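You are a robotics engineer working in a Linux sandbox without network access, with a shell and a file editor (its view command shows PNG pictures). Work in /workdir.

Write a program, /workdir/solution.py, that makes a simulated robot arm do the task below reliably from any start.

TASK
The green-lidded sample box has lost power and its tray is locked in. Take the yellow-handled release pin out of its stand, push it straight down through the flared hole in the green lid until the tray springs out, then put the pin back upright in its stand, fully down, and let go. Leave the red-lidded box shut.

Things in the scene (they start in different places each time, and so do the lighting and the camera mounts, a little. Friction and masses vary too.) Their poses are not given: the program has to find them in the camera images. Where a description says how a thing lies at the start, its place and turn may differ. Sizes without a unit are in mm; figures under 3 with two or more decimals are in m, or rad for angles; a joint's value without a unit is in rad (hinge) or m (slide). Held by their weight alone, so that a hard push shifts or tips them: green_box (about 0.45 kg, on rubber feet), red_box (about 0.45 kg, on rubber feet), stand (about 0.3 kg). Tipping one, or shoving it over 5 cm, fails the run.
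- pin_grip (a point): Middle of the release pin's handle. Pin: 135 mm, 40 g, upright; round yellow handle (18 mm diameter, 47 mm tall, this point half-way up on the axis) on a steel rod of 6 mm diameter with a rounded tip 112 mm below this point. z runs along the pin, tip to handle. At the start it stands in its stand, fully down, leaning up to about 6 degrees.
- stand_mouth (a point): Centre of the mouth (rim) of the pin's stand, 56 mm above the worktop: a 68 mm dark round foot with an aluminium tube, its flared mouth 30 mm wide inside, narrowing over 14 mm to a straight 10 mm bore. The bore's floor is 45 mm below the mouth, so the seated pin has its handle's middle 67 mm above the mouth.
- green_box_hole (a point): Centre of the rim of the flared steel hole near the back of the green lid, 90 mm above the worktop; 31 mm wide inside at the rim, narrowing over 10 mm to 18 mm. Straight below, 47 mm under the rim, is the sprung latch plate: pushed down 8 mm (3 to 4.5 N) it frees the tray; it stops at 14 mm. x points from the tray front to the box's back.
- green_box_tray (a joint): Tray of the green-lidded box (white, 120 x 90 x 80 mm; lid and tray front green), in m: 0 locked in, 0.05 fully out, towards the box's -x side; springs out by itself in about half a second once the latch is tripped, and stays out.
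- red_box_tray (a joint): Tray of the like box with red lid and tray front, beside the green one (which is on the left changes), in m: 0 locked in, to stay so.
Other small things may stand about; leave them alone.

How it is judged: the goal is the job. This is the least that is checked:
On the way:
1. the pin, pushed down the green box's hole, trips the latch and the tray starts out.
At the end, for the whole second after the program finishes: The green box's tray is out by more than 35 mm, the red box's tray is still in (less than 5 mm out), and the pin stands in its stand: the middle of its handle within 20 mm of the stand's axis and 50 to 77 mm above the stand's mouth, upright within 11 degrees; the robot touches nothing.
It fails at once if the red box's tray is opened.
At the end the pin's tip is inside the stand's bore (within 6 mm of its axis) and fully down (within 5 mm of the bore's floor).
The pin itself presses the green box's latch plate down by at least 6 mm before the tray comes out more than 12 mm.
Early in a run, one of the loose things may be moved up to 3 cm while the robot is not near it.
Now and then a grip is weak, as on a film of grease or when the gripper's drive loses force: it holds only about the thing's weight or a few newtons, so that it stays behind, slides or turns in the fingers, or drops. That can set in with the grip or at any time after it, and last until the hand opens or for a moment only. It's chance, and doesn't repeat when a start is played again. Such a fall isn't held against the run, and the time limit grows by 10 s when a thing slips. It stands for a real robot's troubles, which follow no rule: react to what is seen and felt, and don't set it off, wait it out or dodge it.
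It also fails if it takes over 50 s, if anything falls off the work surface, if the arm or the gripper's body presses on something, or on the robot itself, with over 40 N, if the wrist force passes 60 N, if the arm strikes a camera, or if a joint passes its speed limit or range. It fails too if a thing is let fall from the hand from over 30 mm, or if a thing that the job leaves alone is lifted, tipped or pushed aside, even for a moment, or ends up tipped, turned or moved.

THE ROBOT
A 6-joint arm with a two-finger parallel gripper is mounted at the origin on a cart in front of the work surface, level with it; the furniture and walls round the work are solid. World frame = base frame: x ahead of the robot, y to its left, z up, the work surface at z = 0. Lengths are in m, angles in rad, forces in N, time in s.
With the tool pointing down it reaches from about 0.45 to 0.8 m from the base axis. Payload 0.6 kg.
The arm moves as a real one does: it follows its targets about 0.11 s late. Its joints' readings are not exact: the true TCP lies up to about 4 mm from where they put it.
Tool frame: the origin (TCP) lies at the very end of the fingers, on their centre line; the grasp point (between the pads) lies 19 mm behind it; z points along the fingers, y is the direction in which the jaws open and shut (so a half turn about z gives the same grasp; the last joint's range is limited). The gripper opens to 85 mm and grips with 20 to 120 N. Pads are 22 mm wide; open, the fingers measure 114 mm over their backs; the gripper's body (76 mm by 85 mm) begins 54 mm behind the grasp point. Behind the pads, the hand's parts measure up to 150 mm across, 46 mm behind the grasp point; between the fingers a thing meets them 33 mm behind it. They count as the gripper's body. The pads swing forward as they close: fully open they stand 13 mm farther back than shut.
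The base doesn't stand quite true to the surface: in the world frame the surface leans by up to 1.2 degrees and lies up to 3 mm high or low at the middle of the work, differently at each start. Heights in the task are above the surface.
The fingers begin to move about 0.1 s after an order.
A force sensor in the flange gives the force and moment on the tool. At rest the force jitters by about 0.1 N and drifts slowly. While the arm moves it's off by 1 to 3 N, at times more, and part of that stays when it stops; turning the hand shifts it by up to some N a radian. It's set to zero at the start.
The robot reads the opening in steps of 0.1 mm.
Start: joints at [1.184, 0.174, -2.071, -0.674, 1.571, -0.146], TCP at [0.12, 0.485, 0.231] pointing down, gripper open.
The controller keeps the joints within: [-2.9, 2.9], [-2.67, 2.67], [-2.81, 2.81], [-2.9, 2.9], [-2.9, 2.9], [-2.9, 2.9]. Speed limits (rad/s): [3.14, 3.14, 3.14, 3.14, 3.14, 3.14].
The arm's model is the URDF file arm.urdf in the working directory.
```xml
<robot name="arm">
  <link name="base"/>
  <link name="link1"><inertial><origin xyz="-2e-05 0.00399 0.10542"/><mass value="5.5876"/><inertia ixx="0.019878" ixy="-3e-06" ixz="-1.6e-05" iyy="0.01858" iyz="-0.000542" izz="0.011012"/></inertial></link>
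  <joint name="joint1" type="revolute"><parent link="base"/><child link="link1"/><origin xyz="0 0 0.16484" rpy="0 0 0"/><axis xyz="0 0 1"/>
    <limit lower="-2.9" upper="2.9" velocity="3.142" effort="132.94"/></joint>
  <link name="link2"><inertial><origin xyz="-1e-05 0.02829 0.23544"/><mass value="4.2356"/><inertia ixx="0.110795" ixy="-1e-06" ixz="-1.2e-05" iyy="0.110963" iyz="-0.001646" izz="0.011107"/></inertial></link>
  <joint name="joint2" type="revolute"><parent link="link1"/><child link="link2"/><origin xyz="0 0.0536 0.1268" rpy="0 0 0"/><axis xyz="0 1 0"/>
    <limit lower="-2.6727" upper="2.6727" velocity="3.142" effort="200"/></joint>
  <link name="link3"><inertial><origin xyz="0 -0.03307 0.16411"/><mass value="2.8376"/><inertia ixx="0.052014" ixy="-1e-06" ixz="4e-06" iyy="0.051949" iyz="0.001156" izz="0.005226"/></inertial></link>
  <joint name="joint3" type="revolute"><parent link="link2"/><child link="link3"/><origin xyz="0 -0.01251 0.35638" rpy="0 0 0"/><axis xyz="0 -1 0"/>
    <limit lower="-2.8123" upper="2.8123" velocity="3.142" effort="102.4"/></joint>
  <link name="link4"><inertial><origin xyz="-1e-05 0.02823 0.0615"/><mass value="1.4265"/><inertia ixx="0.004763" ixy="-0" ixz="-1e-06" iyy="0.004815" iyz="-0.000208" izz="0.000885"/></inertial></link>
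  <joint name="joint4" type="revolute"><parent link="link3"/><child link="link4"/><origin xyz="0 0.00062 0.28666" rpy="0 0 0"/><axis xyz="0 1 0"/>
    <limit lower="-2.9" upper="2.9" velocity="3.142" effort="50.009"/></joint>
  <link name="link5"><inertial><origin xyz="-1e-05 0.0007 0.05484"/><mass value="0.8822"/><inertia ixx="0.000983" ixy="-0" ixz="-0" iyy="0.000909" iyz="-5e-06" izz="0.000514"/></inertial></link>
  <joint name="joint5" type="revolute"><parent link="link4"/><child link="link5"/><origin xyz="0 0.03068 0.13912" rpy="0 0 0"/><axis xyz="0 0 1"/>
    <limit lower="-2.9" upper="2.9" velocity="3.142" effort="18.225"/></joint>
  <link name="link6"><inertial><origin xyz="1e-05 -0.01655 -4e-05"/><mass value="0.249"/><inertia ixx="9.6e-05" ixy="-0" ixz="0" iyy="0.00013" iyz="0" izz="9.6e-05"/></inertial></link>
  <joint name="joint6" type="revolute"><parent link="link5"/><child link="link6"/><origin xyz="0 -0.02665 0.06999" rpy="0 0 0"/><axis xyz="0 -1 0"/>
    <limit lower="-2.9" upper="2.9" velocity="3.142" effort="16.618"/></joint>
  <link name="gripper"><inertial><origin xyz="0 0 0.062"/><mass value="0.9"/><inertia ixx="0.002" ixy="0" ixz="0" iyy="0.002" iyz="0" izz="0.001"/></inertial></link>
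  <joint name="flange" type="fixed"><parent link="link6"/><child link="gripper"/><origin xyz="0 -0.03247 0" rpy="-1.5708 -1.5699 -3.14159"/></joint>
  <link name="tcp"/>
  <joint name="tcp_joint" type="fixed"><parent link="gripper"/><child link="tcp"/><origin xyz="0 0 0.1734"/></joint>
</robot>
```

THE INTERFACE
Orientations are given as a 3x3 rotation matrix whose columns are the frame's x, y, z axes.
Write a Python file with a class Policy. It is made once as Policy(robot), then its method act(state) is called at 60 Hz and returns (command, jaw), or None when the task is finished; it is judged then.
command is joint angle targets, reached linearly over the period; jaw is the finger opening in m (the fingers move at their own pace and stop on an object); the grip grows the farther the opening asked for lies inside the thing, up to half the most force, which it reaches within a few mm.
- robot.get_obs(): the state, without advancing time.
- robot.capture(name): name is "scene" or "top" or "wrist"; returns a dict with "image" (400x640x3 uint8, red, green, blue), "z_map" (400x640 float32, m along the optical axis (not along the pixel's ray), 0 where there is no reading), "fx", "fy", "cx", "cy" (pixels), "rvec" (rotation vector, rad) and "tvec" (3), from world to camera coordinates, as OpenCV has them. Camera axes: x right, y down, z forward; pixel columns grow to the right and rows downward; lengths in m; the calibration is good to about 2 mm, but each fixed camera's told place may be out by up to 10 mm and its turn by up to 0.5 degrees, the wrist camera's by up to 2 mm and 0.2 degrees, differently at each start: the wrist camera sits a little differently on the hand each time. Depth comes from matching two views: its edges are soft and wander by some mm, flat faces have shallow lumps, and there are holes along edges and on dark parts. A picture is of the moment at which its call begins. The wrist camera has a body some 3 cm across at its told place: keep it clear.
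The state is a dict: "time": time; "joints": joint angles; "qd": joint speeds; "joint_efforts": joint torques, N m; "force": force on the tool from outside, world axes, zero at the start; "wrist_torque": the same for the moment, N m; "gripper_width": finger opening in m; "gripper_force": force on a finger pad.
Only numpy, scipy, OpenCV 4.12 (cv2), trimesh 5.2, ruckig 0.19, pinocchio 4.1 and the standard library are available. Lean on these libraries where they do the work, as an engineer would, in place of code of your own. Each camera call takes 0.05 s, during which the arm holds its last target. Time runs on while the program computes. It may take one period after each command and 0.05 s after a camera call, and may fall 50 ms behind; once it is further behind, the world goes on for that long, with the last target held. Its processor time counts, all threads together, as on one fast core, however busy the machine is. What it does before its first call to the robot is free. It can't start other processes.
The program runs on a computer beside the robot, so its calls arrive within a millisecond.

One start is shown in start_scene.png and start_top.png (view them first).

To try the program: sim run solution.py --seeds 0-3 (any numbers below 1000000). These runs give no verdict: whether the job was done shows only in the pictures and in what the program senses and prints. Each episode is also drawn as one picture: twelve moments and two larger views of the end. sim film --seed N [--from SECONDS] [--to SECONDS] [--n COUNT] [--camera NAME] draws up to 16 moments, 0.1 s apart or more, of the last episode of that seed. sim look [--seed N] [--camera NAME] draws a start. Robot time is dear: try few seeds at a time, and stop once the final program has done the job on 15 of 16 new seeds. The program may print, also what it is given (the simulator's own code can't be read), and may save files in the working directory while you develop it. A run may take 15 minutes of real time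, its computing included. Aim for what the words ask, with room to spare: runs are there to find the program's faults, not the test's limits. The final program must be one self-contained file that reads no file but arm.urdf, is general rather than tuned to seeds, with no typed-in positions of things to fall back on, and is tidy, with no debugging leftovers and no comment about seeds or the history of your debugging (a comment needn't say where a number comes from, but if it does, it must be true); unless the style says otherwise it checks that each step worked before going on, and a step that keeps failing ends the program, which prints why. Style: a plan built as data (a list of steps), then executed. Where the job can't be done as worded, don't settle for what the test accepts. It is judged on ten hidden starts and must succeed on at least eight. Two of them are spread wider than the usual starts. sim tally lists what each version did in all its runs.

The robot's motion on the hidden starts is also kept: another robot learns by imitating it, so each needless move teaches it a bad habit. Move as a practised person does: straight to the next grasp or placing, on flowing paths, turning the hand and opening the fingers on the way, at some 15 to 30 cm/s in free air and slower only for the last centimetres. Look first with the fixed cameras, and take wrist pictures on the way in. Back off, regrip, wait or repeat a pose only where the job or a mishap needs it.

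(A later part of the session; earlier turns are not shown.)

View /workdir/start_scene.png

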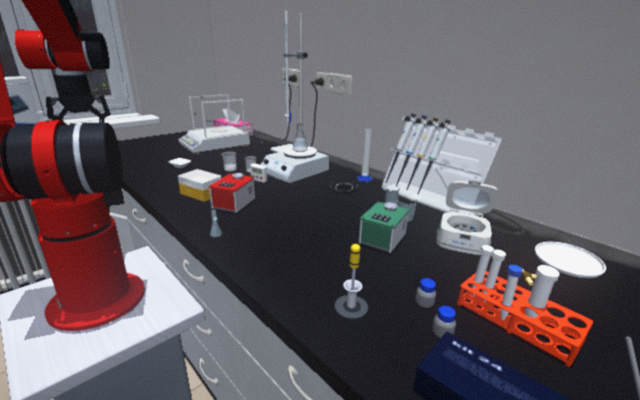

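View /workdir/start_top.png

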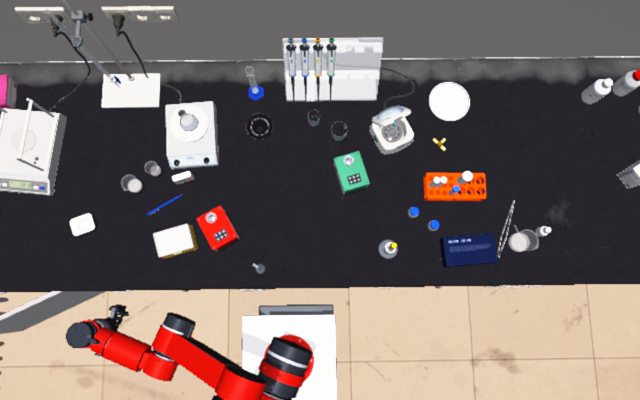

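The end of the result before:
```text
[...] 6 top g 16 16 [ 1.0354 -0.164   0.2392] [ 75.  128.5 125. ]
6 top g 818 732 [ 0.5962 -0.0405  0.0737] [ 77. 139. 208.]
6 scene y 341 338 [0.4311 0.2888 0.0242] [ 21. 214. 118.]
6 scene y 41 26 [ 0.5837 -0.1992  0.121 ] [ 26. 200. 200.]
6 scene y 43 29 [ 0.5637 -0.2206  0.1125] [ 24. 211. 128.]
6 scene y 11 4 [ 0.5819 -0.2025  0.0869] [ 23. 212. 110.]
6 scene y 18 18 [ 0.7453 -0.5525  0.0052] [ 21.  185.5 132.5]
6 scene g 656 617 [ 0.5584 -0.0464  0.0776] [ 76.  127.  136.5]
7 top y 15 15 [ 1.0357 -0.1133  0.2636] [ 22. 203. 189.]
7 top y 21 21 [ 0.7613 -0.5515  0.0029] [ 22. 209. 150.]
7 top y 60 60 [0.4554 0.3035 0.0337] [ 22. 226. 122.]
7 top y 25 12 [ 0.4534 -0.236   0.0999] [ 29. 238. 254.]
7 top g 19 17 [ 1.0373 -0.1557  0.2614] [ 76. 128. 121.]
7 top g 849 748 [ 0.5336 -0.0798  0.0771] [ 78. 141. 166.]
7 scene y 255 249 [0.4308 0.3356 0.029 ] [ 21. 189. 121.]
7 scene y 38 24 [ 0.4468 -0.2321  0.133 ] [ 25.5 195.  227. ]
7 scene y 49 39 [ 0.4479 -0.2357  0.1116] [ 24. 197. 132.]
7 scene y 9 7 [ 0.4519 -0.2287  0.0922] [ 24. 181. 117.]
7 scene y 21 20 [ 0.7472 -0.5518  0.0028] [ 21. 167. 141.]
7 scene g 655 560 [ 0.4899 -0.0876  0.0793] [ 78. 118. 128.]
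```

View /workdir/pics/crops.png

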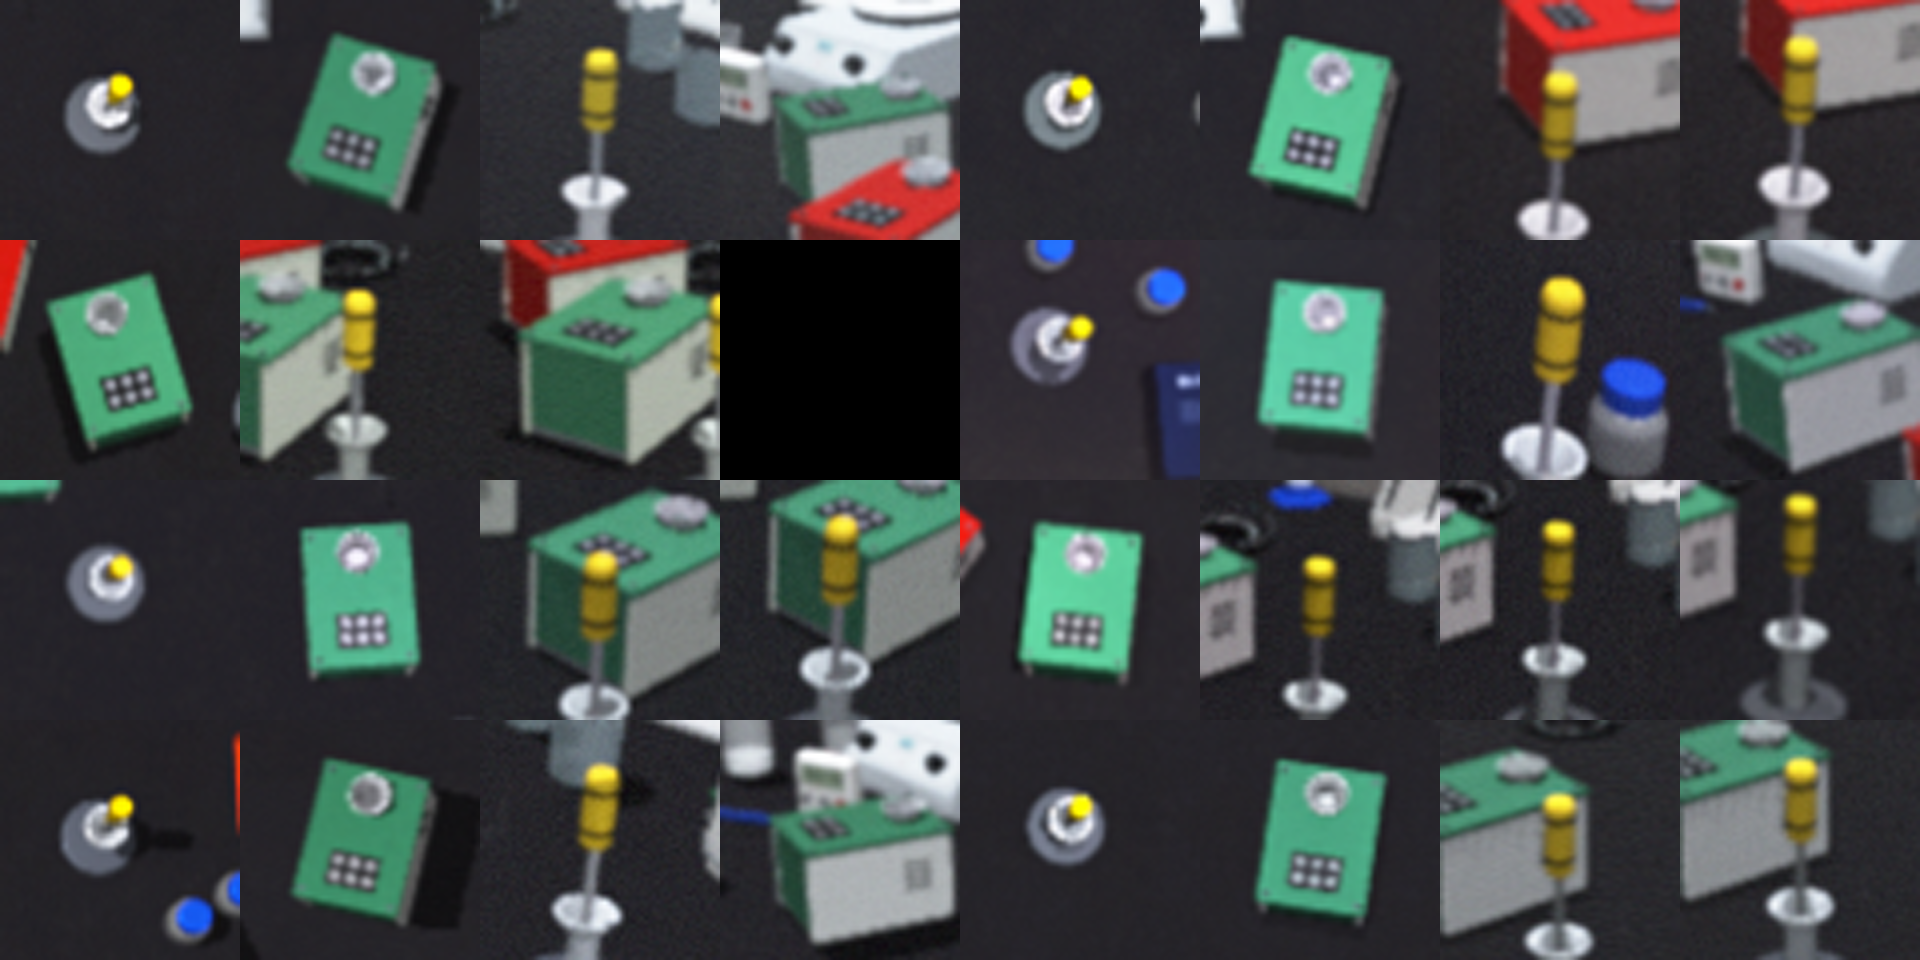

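```bash
cd /workdir; cat > dev/probe.py <<'E'
import numpy as np, pickle, os, cv2, pinocchio as pin
from scipy.spatial.transform import Rotation as Rot
DT=1/60
def cloud(c):
    R=cv2.Rodrigues(c['rvec'])[0];v,u=np.mgrid[:400,:640];z=c['z_map']
    P=np.dstack([(u-c['cx'])/c['fx']*z,(v-c['cy'])/c['fy']*z,z]);return (P-c['tvec'])@R
class Policy:
    def __init__(s, robot):
        s.r=robot; s.m=pin.buildModelFromUrdf('arm.urdf'); s.D=s.m.createData(); s.f=s.m.getFrameId('tcp')
        s.g=s.run(); s.log=[]; s.pics=[]
    def fk(s,q):
        pin.framesForwardKinematics(s.m,s.D,q); return s.D.oMf[s.f].copy()
    def ik(s,x):
        r,th,z,yaw=x
        T=pin.SE3(Rot.from_euler('z',yaw).as_matrix()@np.diag([1.,-1,-1]),np.array([r*np.cos(th),r*np.sin(th),z]))
        for _ in range(4):
            e=pin.log6(s.fk(s.q).actInv(T)).vector
            s.q=s.q+np.linalg.solve(pin.computeFrameJacobian(s.m,s.D,s.q,s.f),e)
    def move(s,x,T,caps=()):
        x0=s.x.copy();t0=s.st['time'];caps=list(caps)
        def at(t):
            u=min(1,(t-t0)/T); return x0+(np.array(x)-x0)*(3*u*u-2*u**3)
        while s.st['time']<t0+T or caps:
            if caps and s.st['time']-t0>caps[0][0]:
                lead=caps.pop(0)[1]
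                s.ik(at(s.st['time']+DT+lead)); yield
                s.pics.append((s.st,{'wrist':s.r.capture('wrist')})); s.st=s.r.get_obs()
            s.x=at(s.st['time']+DT); s.ik(s.x); yield
    def run(s):
        s.q=s.st['joints'].copy();T=s.fk(s.q);p=T.translation
        s.x=np.array([np.hypot(*p[:2]),np.arctan2(p[1],p[0]),p[2],np.arctan2(T.rotation[1,0],T.rotation[0,0])])
        out={}
        for n in('scene','top'):
            c=s.r.capture(n);P=cloud(c);h=cv2.cvtColor(c['image'],cv2.COLOR_RGB2HSV)
            ok=(c['z_map']>0)&(P[...,0]<.8)&(P[...,2]>.06)&(P[...,2]<.17)
            if n=='scene': a=np.median(P[ok&(h[...,0]>20)&(h[...,0]<35)&(h[...,1]>150)&(h[...,2]>100)],0)
            else: b=np.median(P[ok&(h[...,0]>60)&(h[...,0]<90)&(h[...,1]>80)&(h[...,2]>50)],0)
        s.st=s.r.get_obs()
        yield from s.move(s.x,.3)
        r,th=np.hypot(*a[:2]),np.arctan2(a[1],a[0])
        yield from s.move([r,th,.24,th],4,[(1.6,0),(2.2,.025),(2.9,.025),(3.3,.025),(3.7,.025),(4.4,0)])
        yield from s.move([r,th,.17,th],1,[(.5,0.025),(1.4,0)])
        yield from s.move([r,th,.24,th],.7)
        r,th=np.hypot(*b[:2])+.04,np.arctan2(b[1],b[0])
        yield from s.move([r,th,.22,th],2,[(1.3,.025),(1.7,.025),(2.5,0)])
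        s.pics.append((s.st,{n:s.r.capture(n) for n in('scene','top')}))
    def act(s, st):
        s.st=st
        try: next(s.g)
        except StopIteration:
            k=len([f for f in os.listdir('data') if f.startswith('probe')])
            pickle.dump((s.log,s.pics),open(f'data/probe{k}.pkl','wb')); return None
        s.log.append((s.st,s.q.copy()))
        return s.q,.045
E
sim run dev/probe.py --seeds 0-1
cat > dev/plot.py <<'E'
import cv2,numpy as np
def plot(t,panels,name,W=1400,H=200):
    out=[]
    for title,ys in panels:
        im=np.full((H,W,3),255,'u1');ys=np.array(ys).reshape(len(t),-1);lo,hi=ys.min(),ys.max()+1e-9
        X=lambda v:((v-t[0])/(t[-1]-t[0])*(W-1))
        for s in np.arange(np.ceil(t[0]),t[-1]):
            cv2.line(im,(int(X(s)),0),(int(X(s)),H),(220,220,220));cv2.putText(im,'%d'%s,(int(X(s)),H-3),0,.4,(0,0,0))
        y0=int(H-10-(0-lo)/(hi-lo)*(H-20));cv2.line(im,(0,y0),(W,y0),(200,200,200))
        for y,c in zip(ys.T,[(0,0,255),(0,160,0),(255,0,0),(0,0,0),(200,0,200),(0,160,200)]):
            cv2.polylines(im,[np.int32(np.c_[X(t),H-10-(y-lo)/(hi-lo)*(H-20)])],False,c,1,cv2.LINE_AA)
        cv2.putText(im,f'{title} [{lo:.4g},{hi:.4g}]',(5,15),0,.5,(0,0,0));im[-1]=0;out.append(im)
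    cv2.imwrite(name,np.vstack(out))
E
cat > dev/pv.py <<'E'
import pickle,cv2,numpy as np,pinocchio as pin
from plot import plot
m=pin.buildModelFromUrdf('arm.urdf');D=m.createData();f=m.getFrameId('tcp')
def fk(q): pin.framesForwardKinematics(m,D,q);return D.oMf[f].translation.copy()
log,pics=pickle.load(open('data/probe0.pkl','rb'))
t=np.array([s['time'] for s,q in log]);p=np.array([fk(s['joints']) for s,q in log]);c=np.array([fk(q) for s,q in log])
v=[np.linalg.norm(pin.computeFrameJacobian(m,D,s['joints'],f)[:3]@s['qd']) for s,q in log]
plot(t,[('v',v),('err',np.clip(p-c,-.008,.008)),('F',[s['force'] for s,q in log]),('M',[s['wrist_torque'] for s,q in log]),('w',[s['gripper_width'] for s,q in log])],'pics/plot.png')
ims=[i['image'][:,:,::-1] for s,d in pics for i in d.values()][1:]
cv2.imwrite('pics/w.png',np.vstack([np.hstack(ims[i:i+3]) for i in range(0,12,3)]))
E
python dev/pv.py
```

View /workdir/pics/plot.png

View /workdir/pics/w.png

```text
seed 0: ran (11.12 s)
  peaks (forces smoothed over 0.04 s; joint_speed as a share of its limit): {'wrist_N': 4.82, 'joint_speed': 0.28}
seed 1: ran (11.12 s)
  peaks (forces smoothed over 0.04 s; joint_speed as a share of its limit): {'wrist_N': 4.46, 'joint_speed': 0.26}
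seed 0 drawn, picture: /workdir/pics/film_10_0.png
seed 1 drawn, picture: /workdir/pics/film_10_1.png
2 run
```

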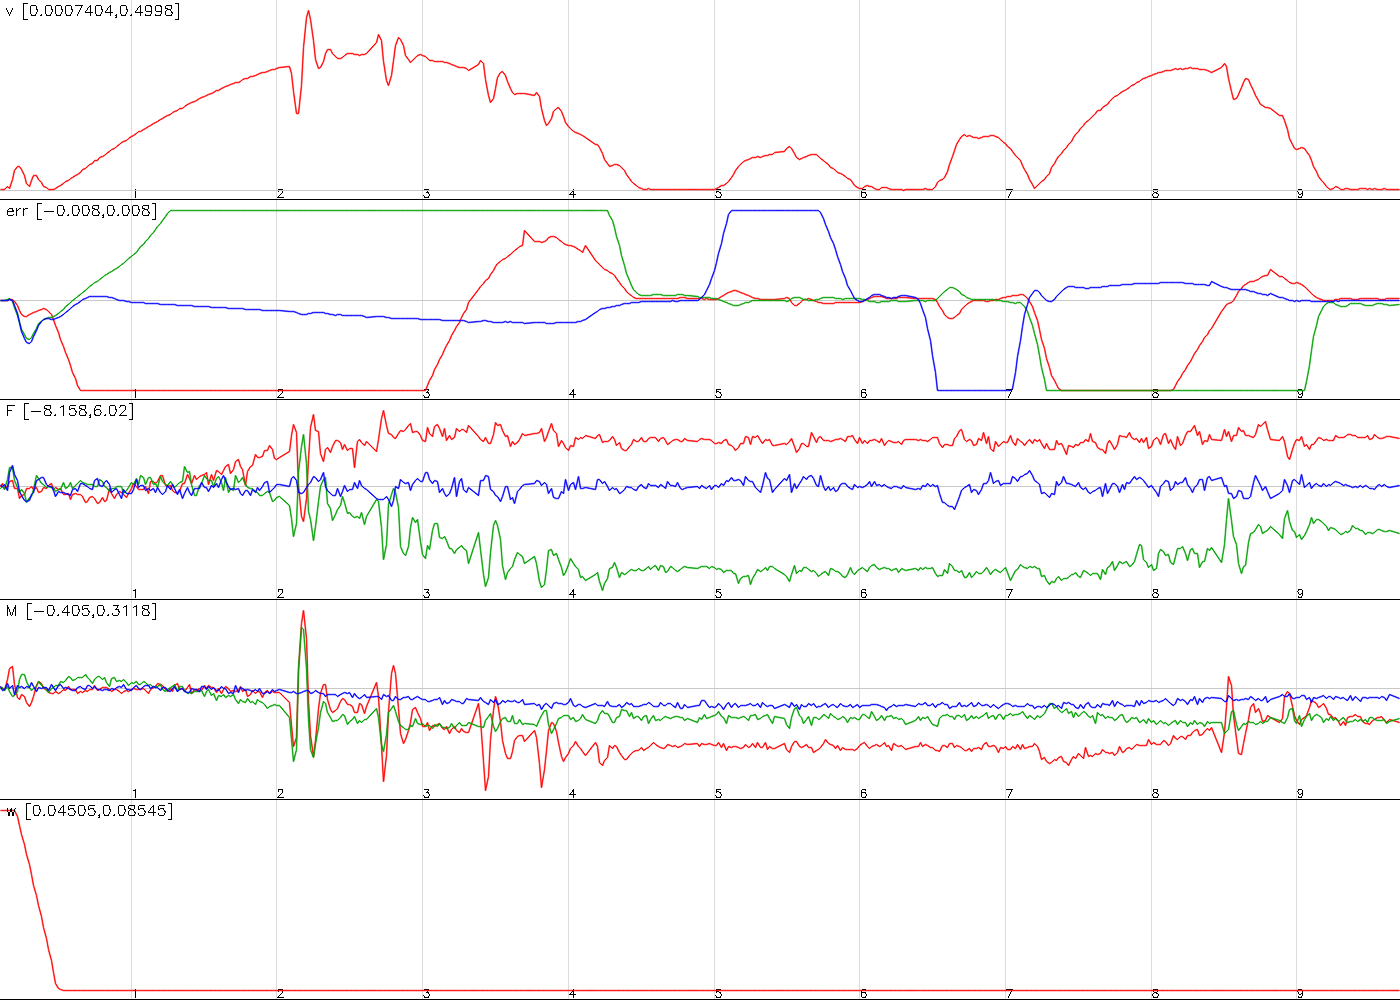

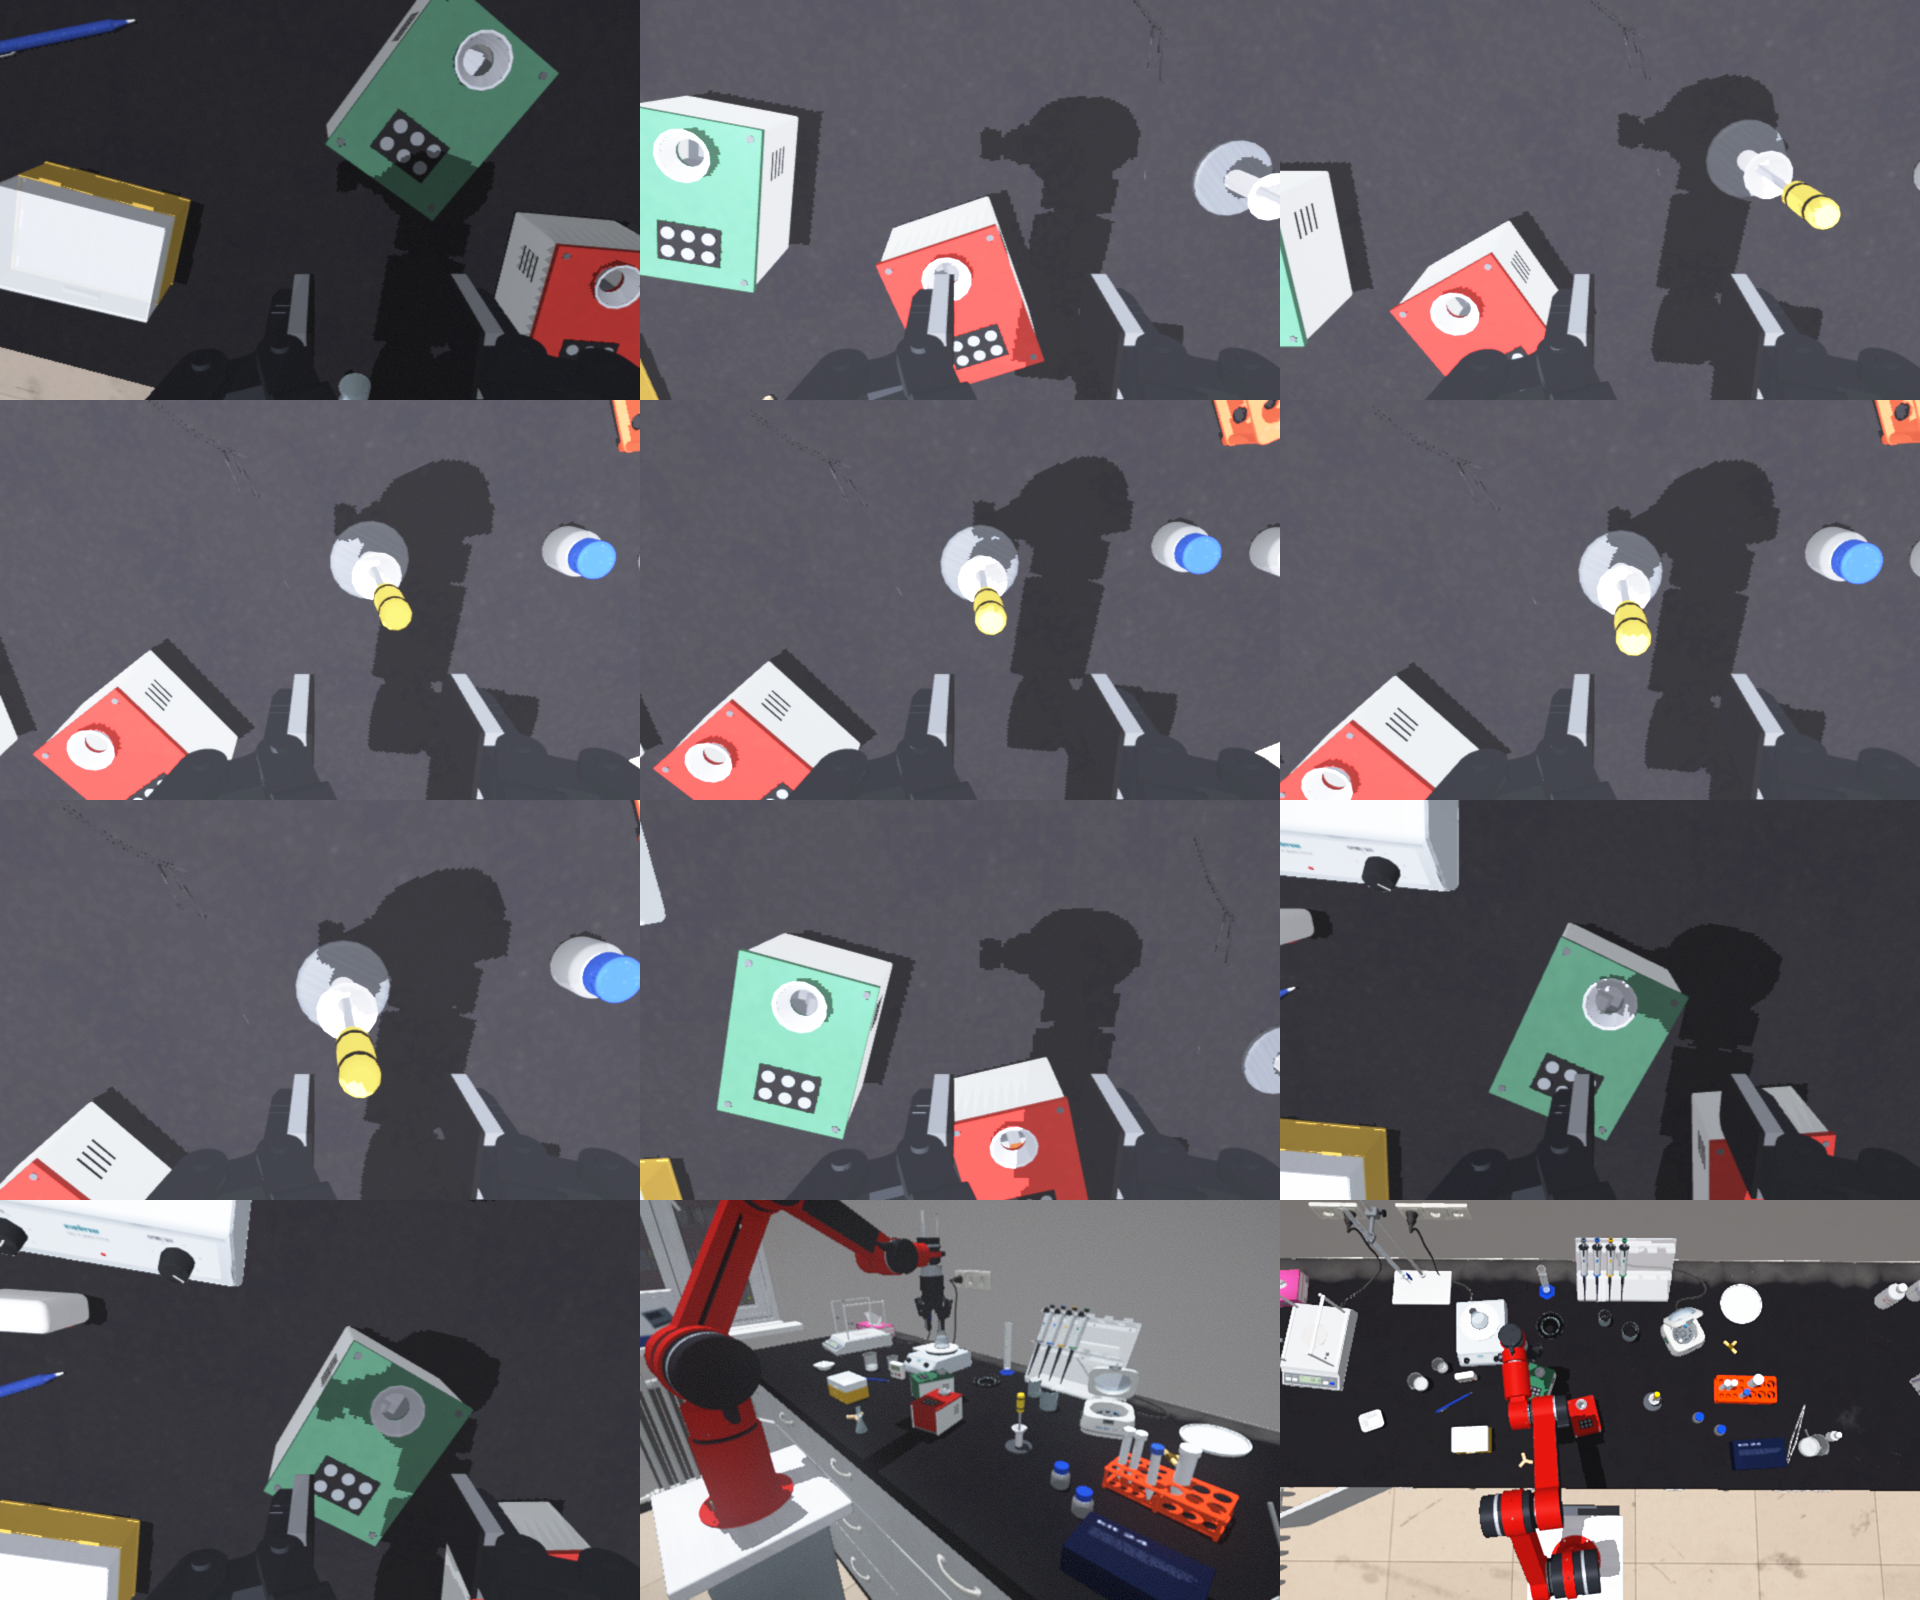

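```bash
cd /workdir; cat > dev/z.py <<'E'
import pickle,cv2,numpy as np
from probe import cloud
rows=[]
for k in (0,1):
  log,pics=pickle.load(open(f'data/probe{k}.pkl','rb'))
  a=[];b=[]
  for i in (4,7,9,10):
    c=pics[i][1]['wrist'];P=cloud(c);h=np.uint8(np.clip((P[...,2]+.01)*1600,0,255));h=cv2.applyColorMap(h,cv2.COLORMAP_TURBO);h[c['z_map']==0]=0
    sl=np.s_[120:310,270:430]
    a.append(cv2.resize(c['image'][sl][...,::-1],None,fx=3,fy=3,interpolation=cv2.INTER_CUBIC));b.append(cv2.resize(h[sl],None,fx=3,fy=3,interpolation=0))
  for s,d in pics[:-1]:
    c=d['wrist'];P=cloud(c);m=(c['z_map']>0)&(abs(P[...,2])<.015);A=np.c_[P[m][:,:2]-[.55,0],np.ones(m.sum())];w=np.linalg.lstsq(A,P[m][:,2],rcond=None)[0]
    h=cv2.cvtColor(c['image'],cv2.COLOR_RGB2HSV);g=(h[...,0]>60)&(h[...,0]<90)&(h[...,1]>40)&(c['z_map']>0)
    print(k,round(s['time'],2),w.round(4),np.std(A@w-P[m][:,2]).round(4),g.sum(),np.median(P[g][:,2]-np.c_[P[g][:,:2]-[.55,0],np.ones(g.sum())]@w) if g.any() else '',np.median(h[g],0) if g.any() else '')
  rows+=[np.hstack(a),np.hstack(b)]
cv2.imwrite('pics/z0.png',np.vstack(rows[:2]));cv2.imwrite('pics/z1.png',np.vstack(rows[2:]))
E
python dev/z.py
```

View /workdir/pics/z0.png

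View /workdir/pics/z1.png

```text
0 2.03 [-0.0048  0.0111  0.002 ] 0.0012 812 0.02163022250420472 [78. 94. 58.]
0 2.63 [-0.0047  0.0128  0.0024] 0.0014 21382 0.08058409718715501 [ 78.  97. 121.]
0 3.33 [-0.0046  0.0137  0.0032] 0.0015 15035 0.0807044913599239 [ 81.  79. 242.]
0 3.72 [-0.0035  0.0149  0.0036] 0.0014 1599 0.08022084655336233 [ 81.  79. 241.]
0 4.13 [-0.0027  0.0147  0.0038] 0.0016 0  
0 4.83 [-0.0022  0.0142  0.0038] 0.0017 0  
0 5.43 [-0.0023  0.0144  0.0039] 0.0016 0  
0 6.33 [-0.0033  0.0153  0.0042] 0.0015 0  
0 8.43 [-0.0058  0.0138  0.0034] 0.0013 17039 0.0805285196310104 [ 80.  85. 234.]
0 8.83 [-0.0052  0.0136  0.003 ] 0.0011 16557 0.08062929136193384 [ 78.  95. 162.]
0 9.65 [-0.0056  0.0133  0.003 ] 0.0012 16776 0.08056676535772206 [ 78.  93. 154.]
1 2.03 [-0.0187 -0.0028  0.0009] 0.0014 0  
1 2.63 [-0.0195 -0.0023  0.001 ] 0.0016 98 0.07541940083773006 [74. 76. 56.]
1 3.33 [-0.0198 -0.0011  0.0011] 0.0016 22309 0.07973384981103734 [ 79.  72. 244.]
1 3.72 [-0.0187  0.0006  0.0013] 0.0017 20371 0.07967785543387448 [ 79.  72. 244.]
1 4.13 [-0.0183  0.0012  0.0015] 0.0016 18673 0.07965927176428503 [ 80.  72. 246.]
1 4.83 [-0.0183  0.0013  0.0016] 0.0016 18260 0.07966797086239213 [ 80.  72. 246.]
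1 5.43 [-0.0184  0.0016  0.0015] 0.0016 21678 0.0796908761240488 [ 80.  72. 245.]
1 6.33 [-0.0191  0.0017  0.0012] 0.0016 27373 0.0797442375606421 [ 80.  74. 245.]
1 8.43 [-0.019   0.0006  0.0014] 0.0017 19953 0.07977954229273843 [ 79.  72. 244.]
1 8.83 [-0.0199 -0.0002  0.0013] 0.0018 20883 0.07985658360222653 [ 79.  71. 244.]
1 9.65 [-0.0206 -0.0007  0.0012] 0.0017 21012 0.07989384530731794 [ 79.  72. 244.]
```

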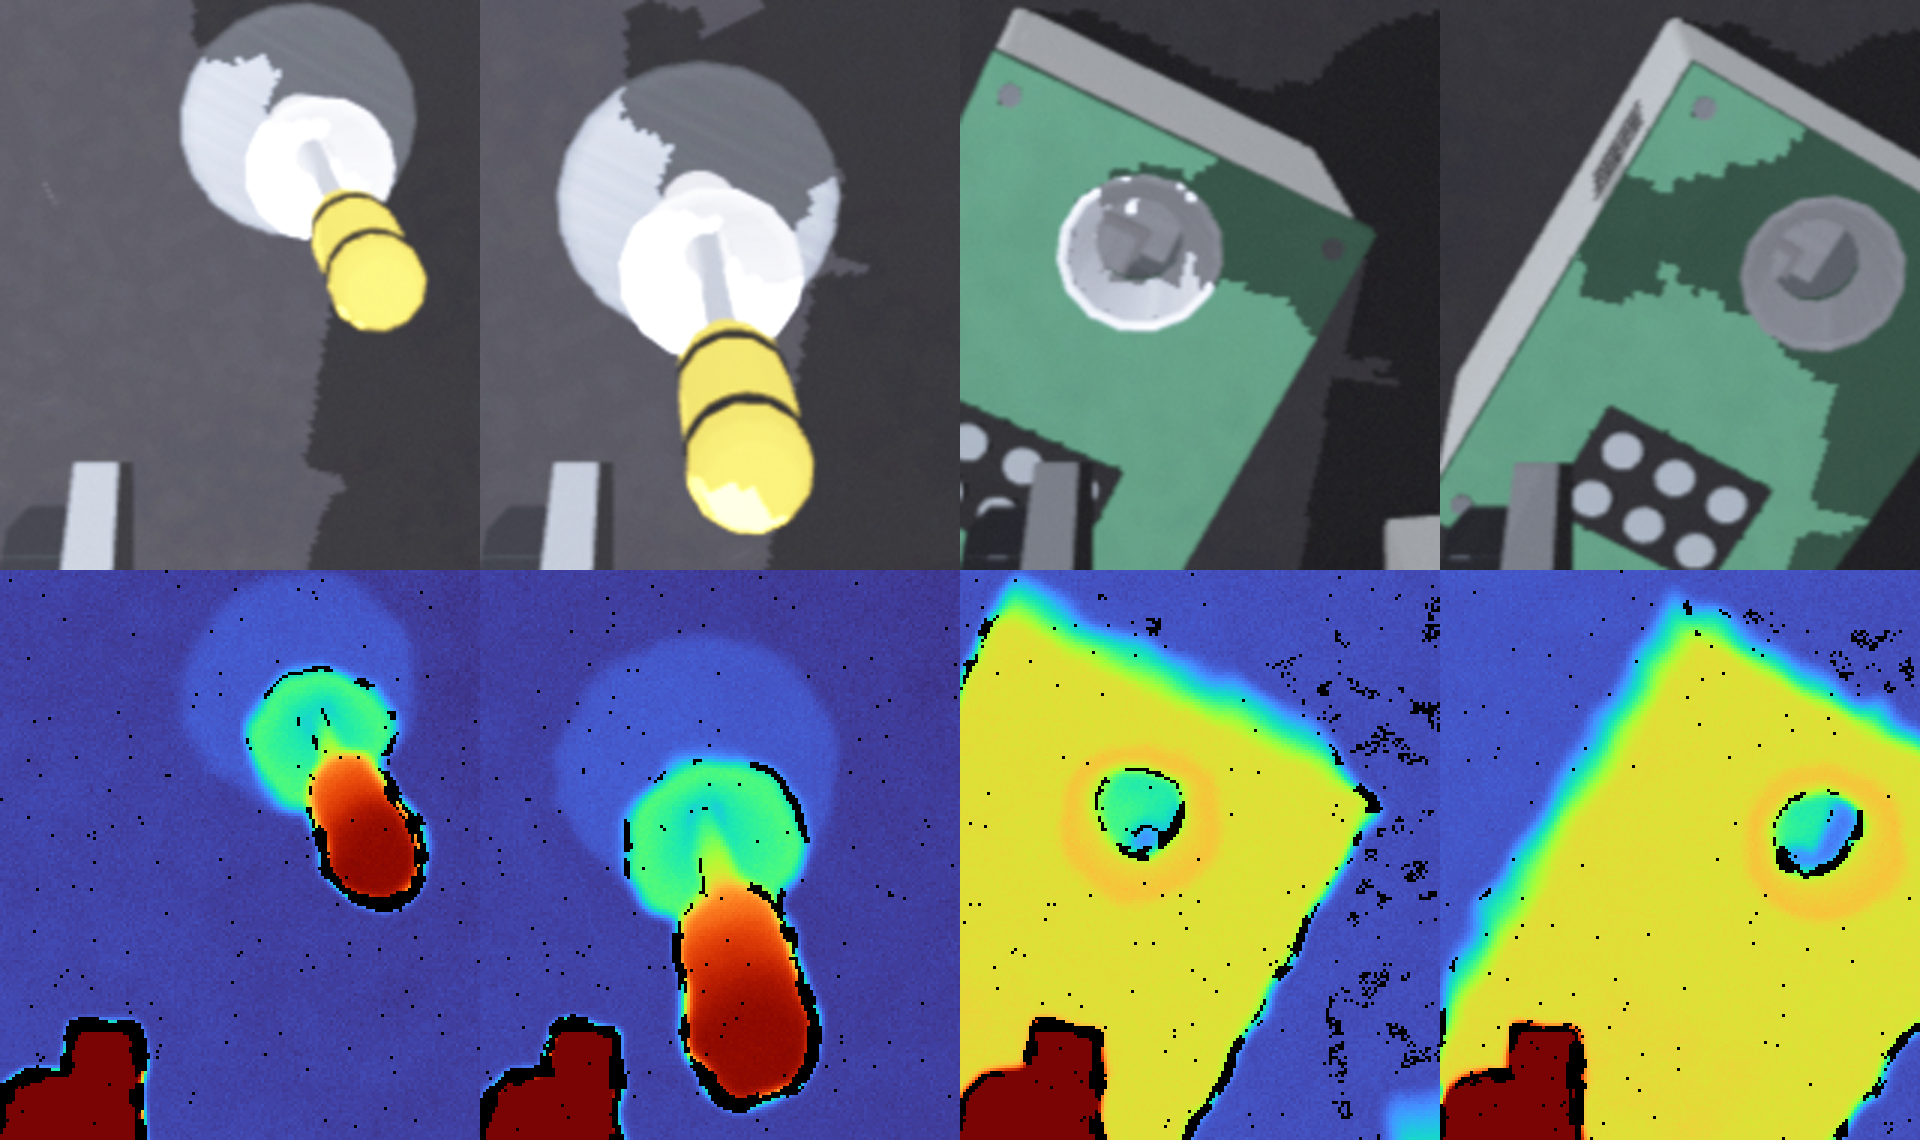

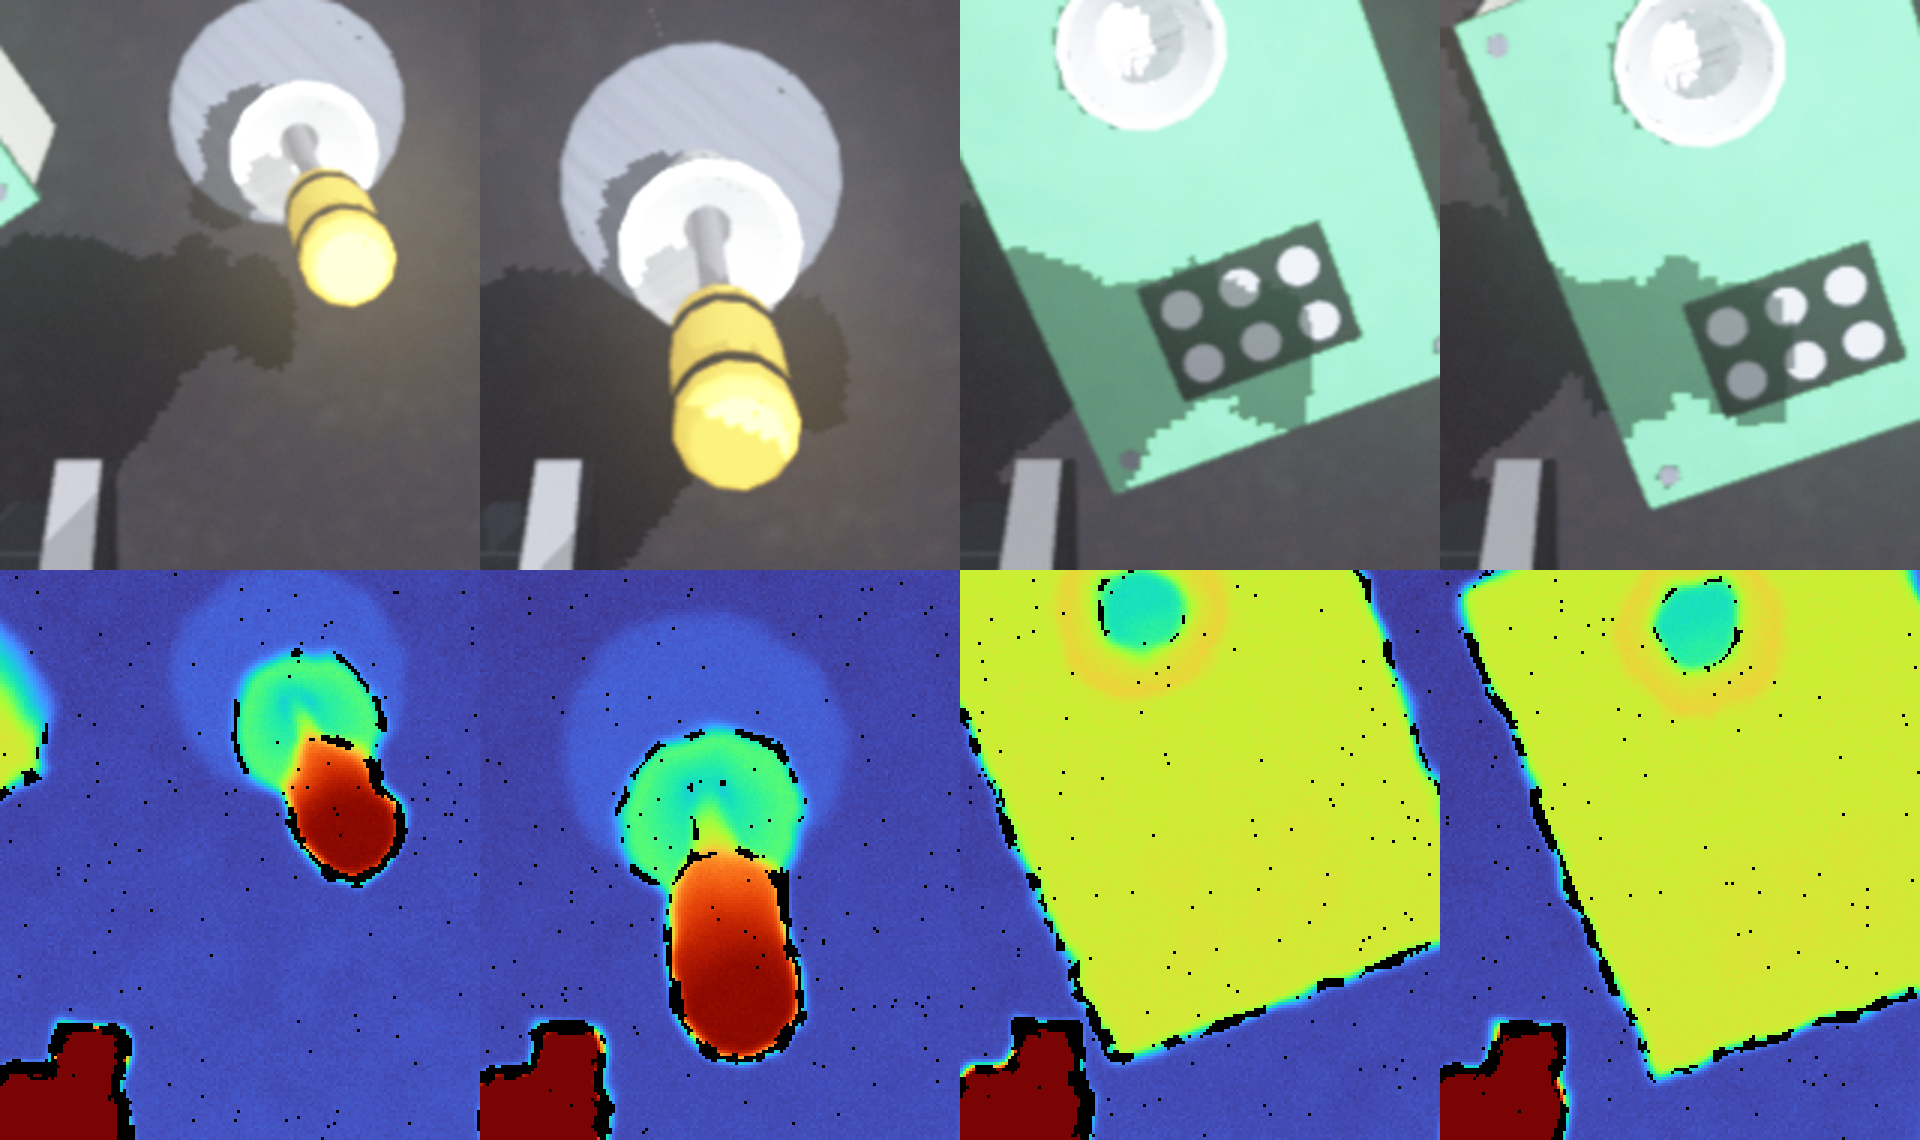

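```bash
cd /workdir; cat > dev/per.py <<'E'
from functools import cached_property
import cv2, numpy as np
from scipy.optimize import least_squares
UP=np.array([0.,0,1])
def unit(v): return v/np.linalg.norm(v,axis=-1,keepdims=True)
class View:
    def __init__(self, shot):
        self.rgb, self.depth = shot["image"], shot["z_map"]
        self.K = np.array([[shot["fx"], 0, shot["cx"]], [0, shot["fy"], shot["cy"]], [0, 0, 1]])
        self.R = cv2.Rodrigues(np.asarray(shot["rvec"], float))[0]
        self.eye = -self.R.T @ np.ravel(shot["tvec"])
    @cached_property
    def hsv(self): return cv2.cvtColor(self.rgb, cv2.COLOR_RGB2HSV)
    def rays(self,u,v): return np.stack([u,v,np.ones_like(u)],-1)@(np.linalg.inv(self.K).T@self.R)
    def points(self,mask=True,stride=1):
        v,u=np.nonzero(((self.depth>0)&(mask>0))[::stride,::stride]);v,u=v*stride,u*stride
        return self.eye+self.rays(u,v)*self.depth[v,u,None]
    def project(self,p):
        h=(p-self.eye)@(self.K@self.R).T
        return h[...,:2]/h[...,2:],h[...,2]
    def overhead(self,ch,centre,half,step):
        n=2*half+1;corner=centre-[half*step,half*step,0]
        H=self.K@self.R@np.c_[[step,0,0],[0,step,0],corner-self.eye]
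        return cv2.warpPerspective(ch,H,(n,n),flags=cv2.INTER_LINEAR|cv2.WARP_INVERSE_MAP,borderMode=cv2.BORDER_REPLICATE)
def plane(p,near):
    A=np.c_[p[:,:2]-near[:2],np.ones(len(p))];w=np.array([0,0,np.percentile(p[:,2],25)])
    for tol in (.012,.005,.003):
        k=abs(A@w-p[:,2])<tol;w=np.linalg.lstsq(A[k],p[k,2],rcond=None)[0]
    return np.r_[near[:2],w[2]],unit(np.r_[-w[:2],1])
STEP=.0005
def ring_score(view,ch,centre,radius,reach,soft):
    r=int(radius/STEP)+5;half=int(reach/STEP)+r
    im=cv2.GaussianBlur(view.overhead(ch,centre,half,STEP),(0,0),1.)
    g=np.dstack([cv2.Sobel(im,cv2.CV_32F,1,0),cv2.Sobel(im,cv2.CV_32F,0,1)])/8
    g/=np.hypot(np.linalg.norm(g,axis=2,keepdims=True),soft)
    y,x=np.mgrid[-r:r+1,-r:r+1];d=np.hypot(x,y)+1e-9
    w=np.exp(-.5*(d-radius/STEP)**2)
    return cv2.matchTemplate(g,np.float32(-np.dstack([x,y])*(w/d/w.sum())[...,None]),cv2.TM_CCORR)
def peak(s):
    _,b,_,at=cv2.minMaxLoc(s);return (np.array(at)-len(s)//2)*STEP,b
if __name__=='__main__':
  import pickle,time
  np.set_printoptions(precision=4,suppress=True)
  for k,st,ho in((0,[.554,-.27],[.635,.14]),(1,[.525,-.19],[.58,-.04])):
    log,pics=pickle.load(open(f'data/probe{k}.pkl','rb'))
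    for s,d in pics[:-1]:
        v=View(d['wrist']);P=v.points(np.True_,6)
        u,_=v.project(np.r_[st,.05])
        if 30<u[0]<610 and 30<u[1]<370:
            t=time.time();b,n=plane(P,np.array(st));grey=np.float32(v.rgb[...,1])
            q=P[np.linalg.norm(P[:,:2]-st,axis=1)<.04];h=(q-b)@n
            print(k,round(s['time'],2),'foot h',np.median(h[(h>.004)&(h<.015)]).round(4),end=' ')
            for z,rs in((.056,np.arange(.015,.02,.00025)),(.008,np.arange(.032,.036,.00025))):
                o=max([(*peak(ring_score(v,grey,b+n*z,r,.03,4)),r) for r in rs],key=lambda o:o[1]);print(o[0]+st,round(o[1],2),round(o[2],5),end=' | ')
            print()
        u,_=v.project(np.r_[ho,.09])
        if 30<u[0]<610 and 30<u[1]<370:
            b,n=plane(P,np.array(ho));f=np.float32(v.rgb);ch=-255*(f[...,1]-f[...,0])/(f[...,1]+10)
            o=max([(*peak(ring_score(v,ch,b+n*.09,r,.03,6)),r) for r in np.arange(.015,.02,.00025)],key=lambda o:o[1]);print('      hole',round(s['time'],2),o[0]+ho,b[2].round(4),o[1:])
E
python dev/per.py
```

```text
      hole 2.63 [0.626 0.147] 0.0036 (0.9243859648704529, np.float64(0.017750000000000002))
      hole 3.33 [0.624  0.1485] 0.0047 (0.9167789220809937, np.float64(0.018000000000000002))
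0 3.72 foot h 0.0059 [ 0.5465 -0.2635] 0.89 0.01875 | [ 0.548  -0.2625] 0.72 0.03375 | 
0 4.13 foot h 0.0066 [ 0.5465 -0.263 ] 0.83 0.019 | [ 0.547 -0.263] 0.84 0.03375 | 
0 4.83 foot h 0.0061 [ 0.547 -0.263] 0.77 0.0185 | [ 0.547 -0.263] 0.91 0.03375 | 
0 5.43 foot h 0.0061 [ 0.546  -0.2625] 0.81 0.019 | [ 0.547 -0.263] 0.82 0.03375 | 
0 6.33 foot h 0.0059 [ 0.5465 -0.263 ] 0.73 0.01875 | [ 0.5475 -0.2635] 0.84 0.0335 | 
      hole 8.43 [0.6275 0.1305] 0.0047 (0.9282341003417969, np.float64(0.018000000000000002))
      hole 8.83 [0.6285 0.13  ] 0.0044 (0.9266034364700317, np.float64(0.017750000000000002))
      hole 9.65 [0.6285 0.13  ] 0.0043 (0.9117044806480408, np.float64(0.0175))
1 3.33 foot h 0.0066 [ 0.519  -0.1835] 0.91 0.0185 | [ 0.52   -0.1815] 0.65 0.03325 | 
      hole 3.33 [ 0.5505 -0.0595] 0.0002 (0.4748727083206177, np.float64(0.015))
1 3.72 foot h 0.0062 [ 0.5195 -0.1835] 0.77 0.01825 | [ 0.5195 -0.183 ] 0.75 0.03325 | 
      hole 3.72 [ 0.55  -0.063] 0.0003 (0.486702561378479, np.float64(0.015))
1 4.13 foot h 0.0061 [ 0.5185 -0.184 ] 0.72 0.0185 | [ 0.52   -0.1835] 0.84 0.03275 | 
      hole 4.13 [ 0.55   -0.0655] 0.0004 (0.4298911988735199, np.float64(0.015))
1 4.83 foot h 0.0056 [ 0.518 -0.184] 0.75 0.019 | [ 0.519 -0.184] 0.81 0.03325 | 
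      hole 4.83 [ 0.55   -0.0665] 0.0006 (0.4081941246986389, np.float64(0.015))
1 5.43 foot h 0.0061 [ 0.519  -0.1845] 0.81 0.018 | [ 0.519  -0.1845] 0.92 0.033 | 
      hole 5.43 [ 0.55  -0.067] 0.0004 (0.3957492709159851, np.float64(0.015))
1 6.33 foot h 0.0061 [ 0.5185 -0.1845] 0.78 0.01875 | [ 0.519  -0.1845] 0.82 0.0335 | 
      hole 6.33 [ 0.5505 -0.068 ] 0.0001 (0.39893484115600586, np.float64(0.015))
1 8.43 foot h 0.006 [ 0.519  -0.1845] 0.9 0.01875 | [ 0.52   -0.1835] 0.75 0.0335 | 
      hole 8.43 [ 0.551 -0.063] 0.0004 (0.5205052495002747, np.float64(0.015))
1 8.83 foot h 0.006 [ 0.5195 -0.184 ] 0.92 0.0185 | [ 0.5205 -0.1825] 0.77 0.03325 | 
      hole 8.83 [ 0.552 -0.062] 0.0004 (0.47055381536483765, np.float64(0.015))
1 9.65 foot h 0.0059 [ 0.5195 -0.184 ] 0.92 0.0185 | [ 0.5205 -0.1825] 0.77 0.03325 | 
      hole 9.65 [ 0.552 -0.061] 0.0003 (0.47705894708633423, np.float64(0.015))
```

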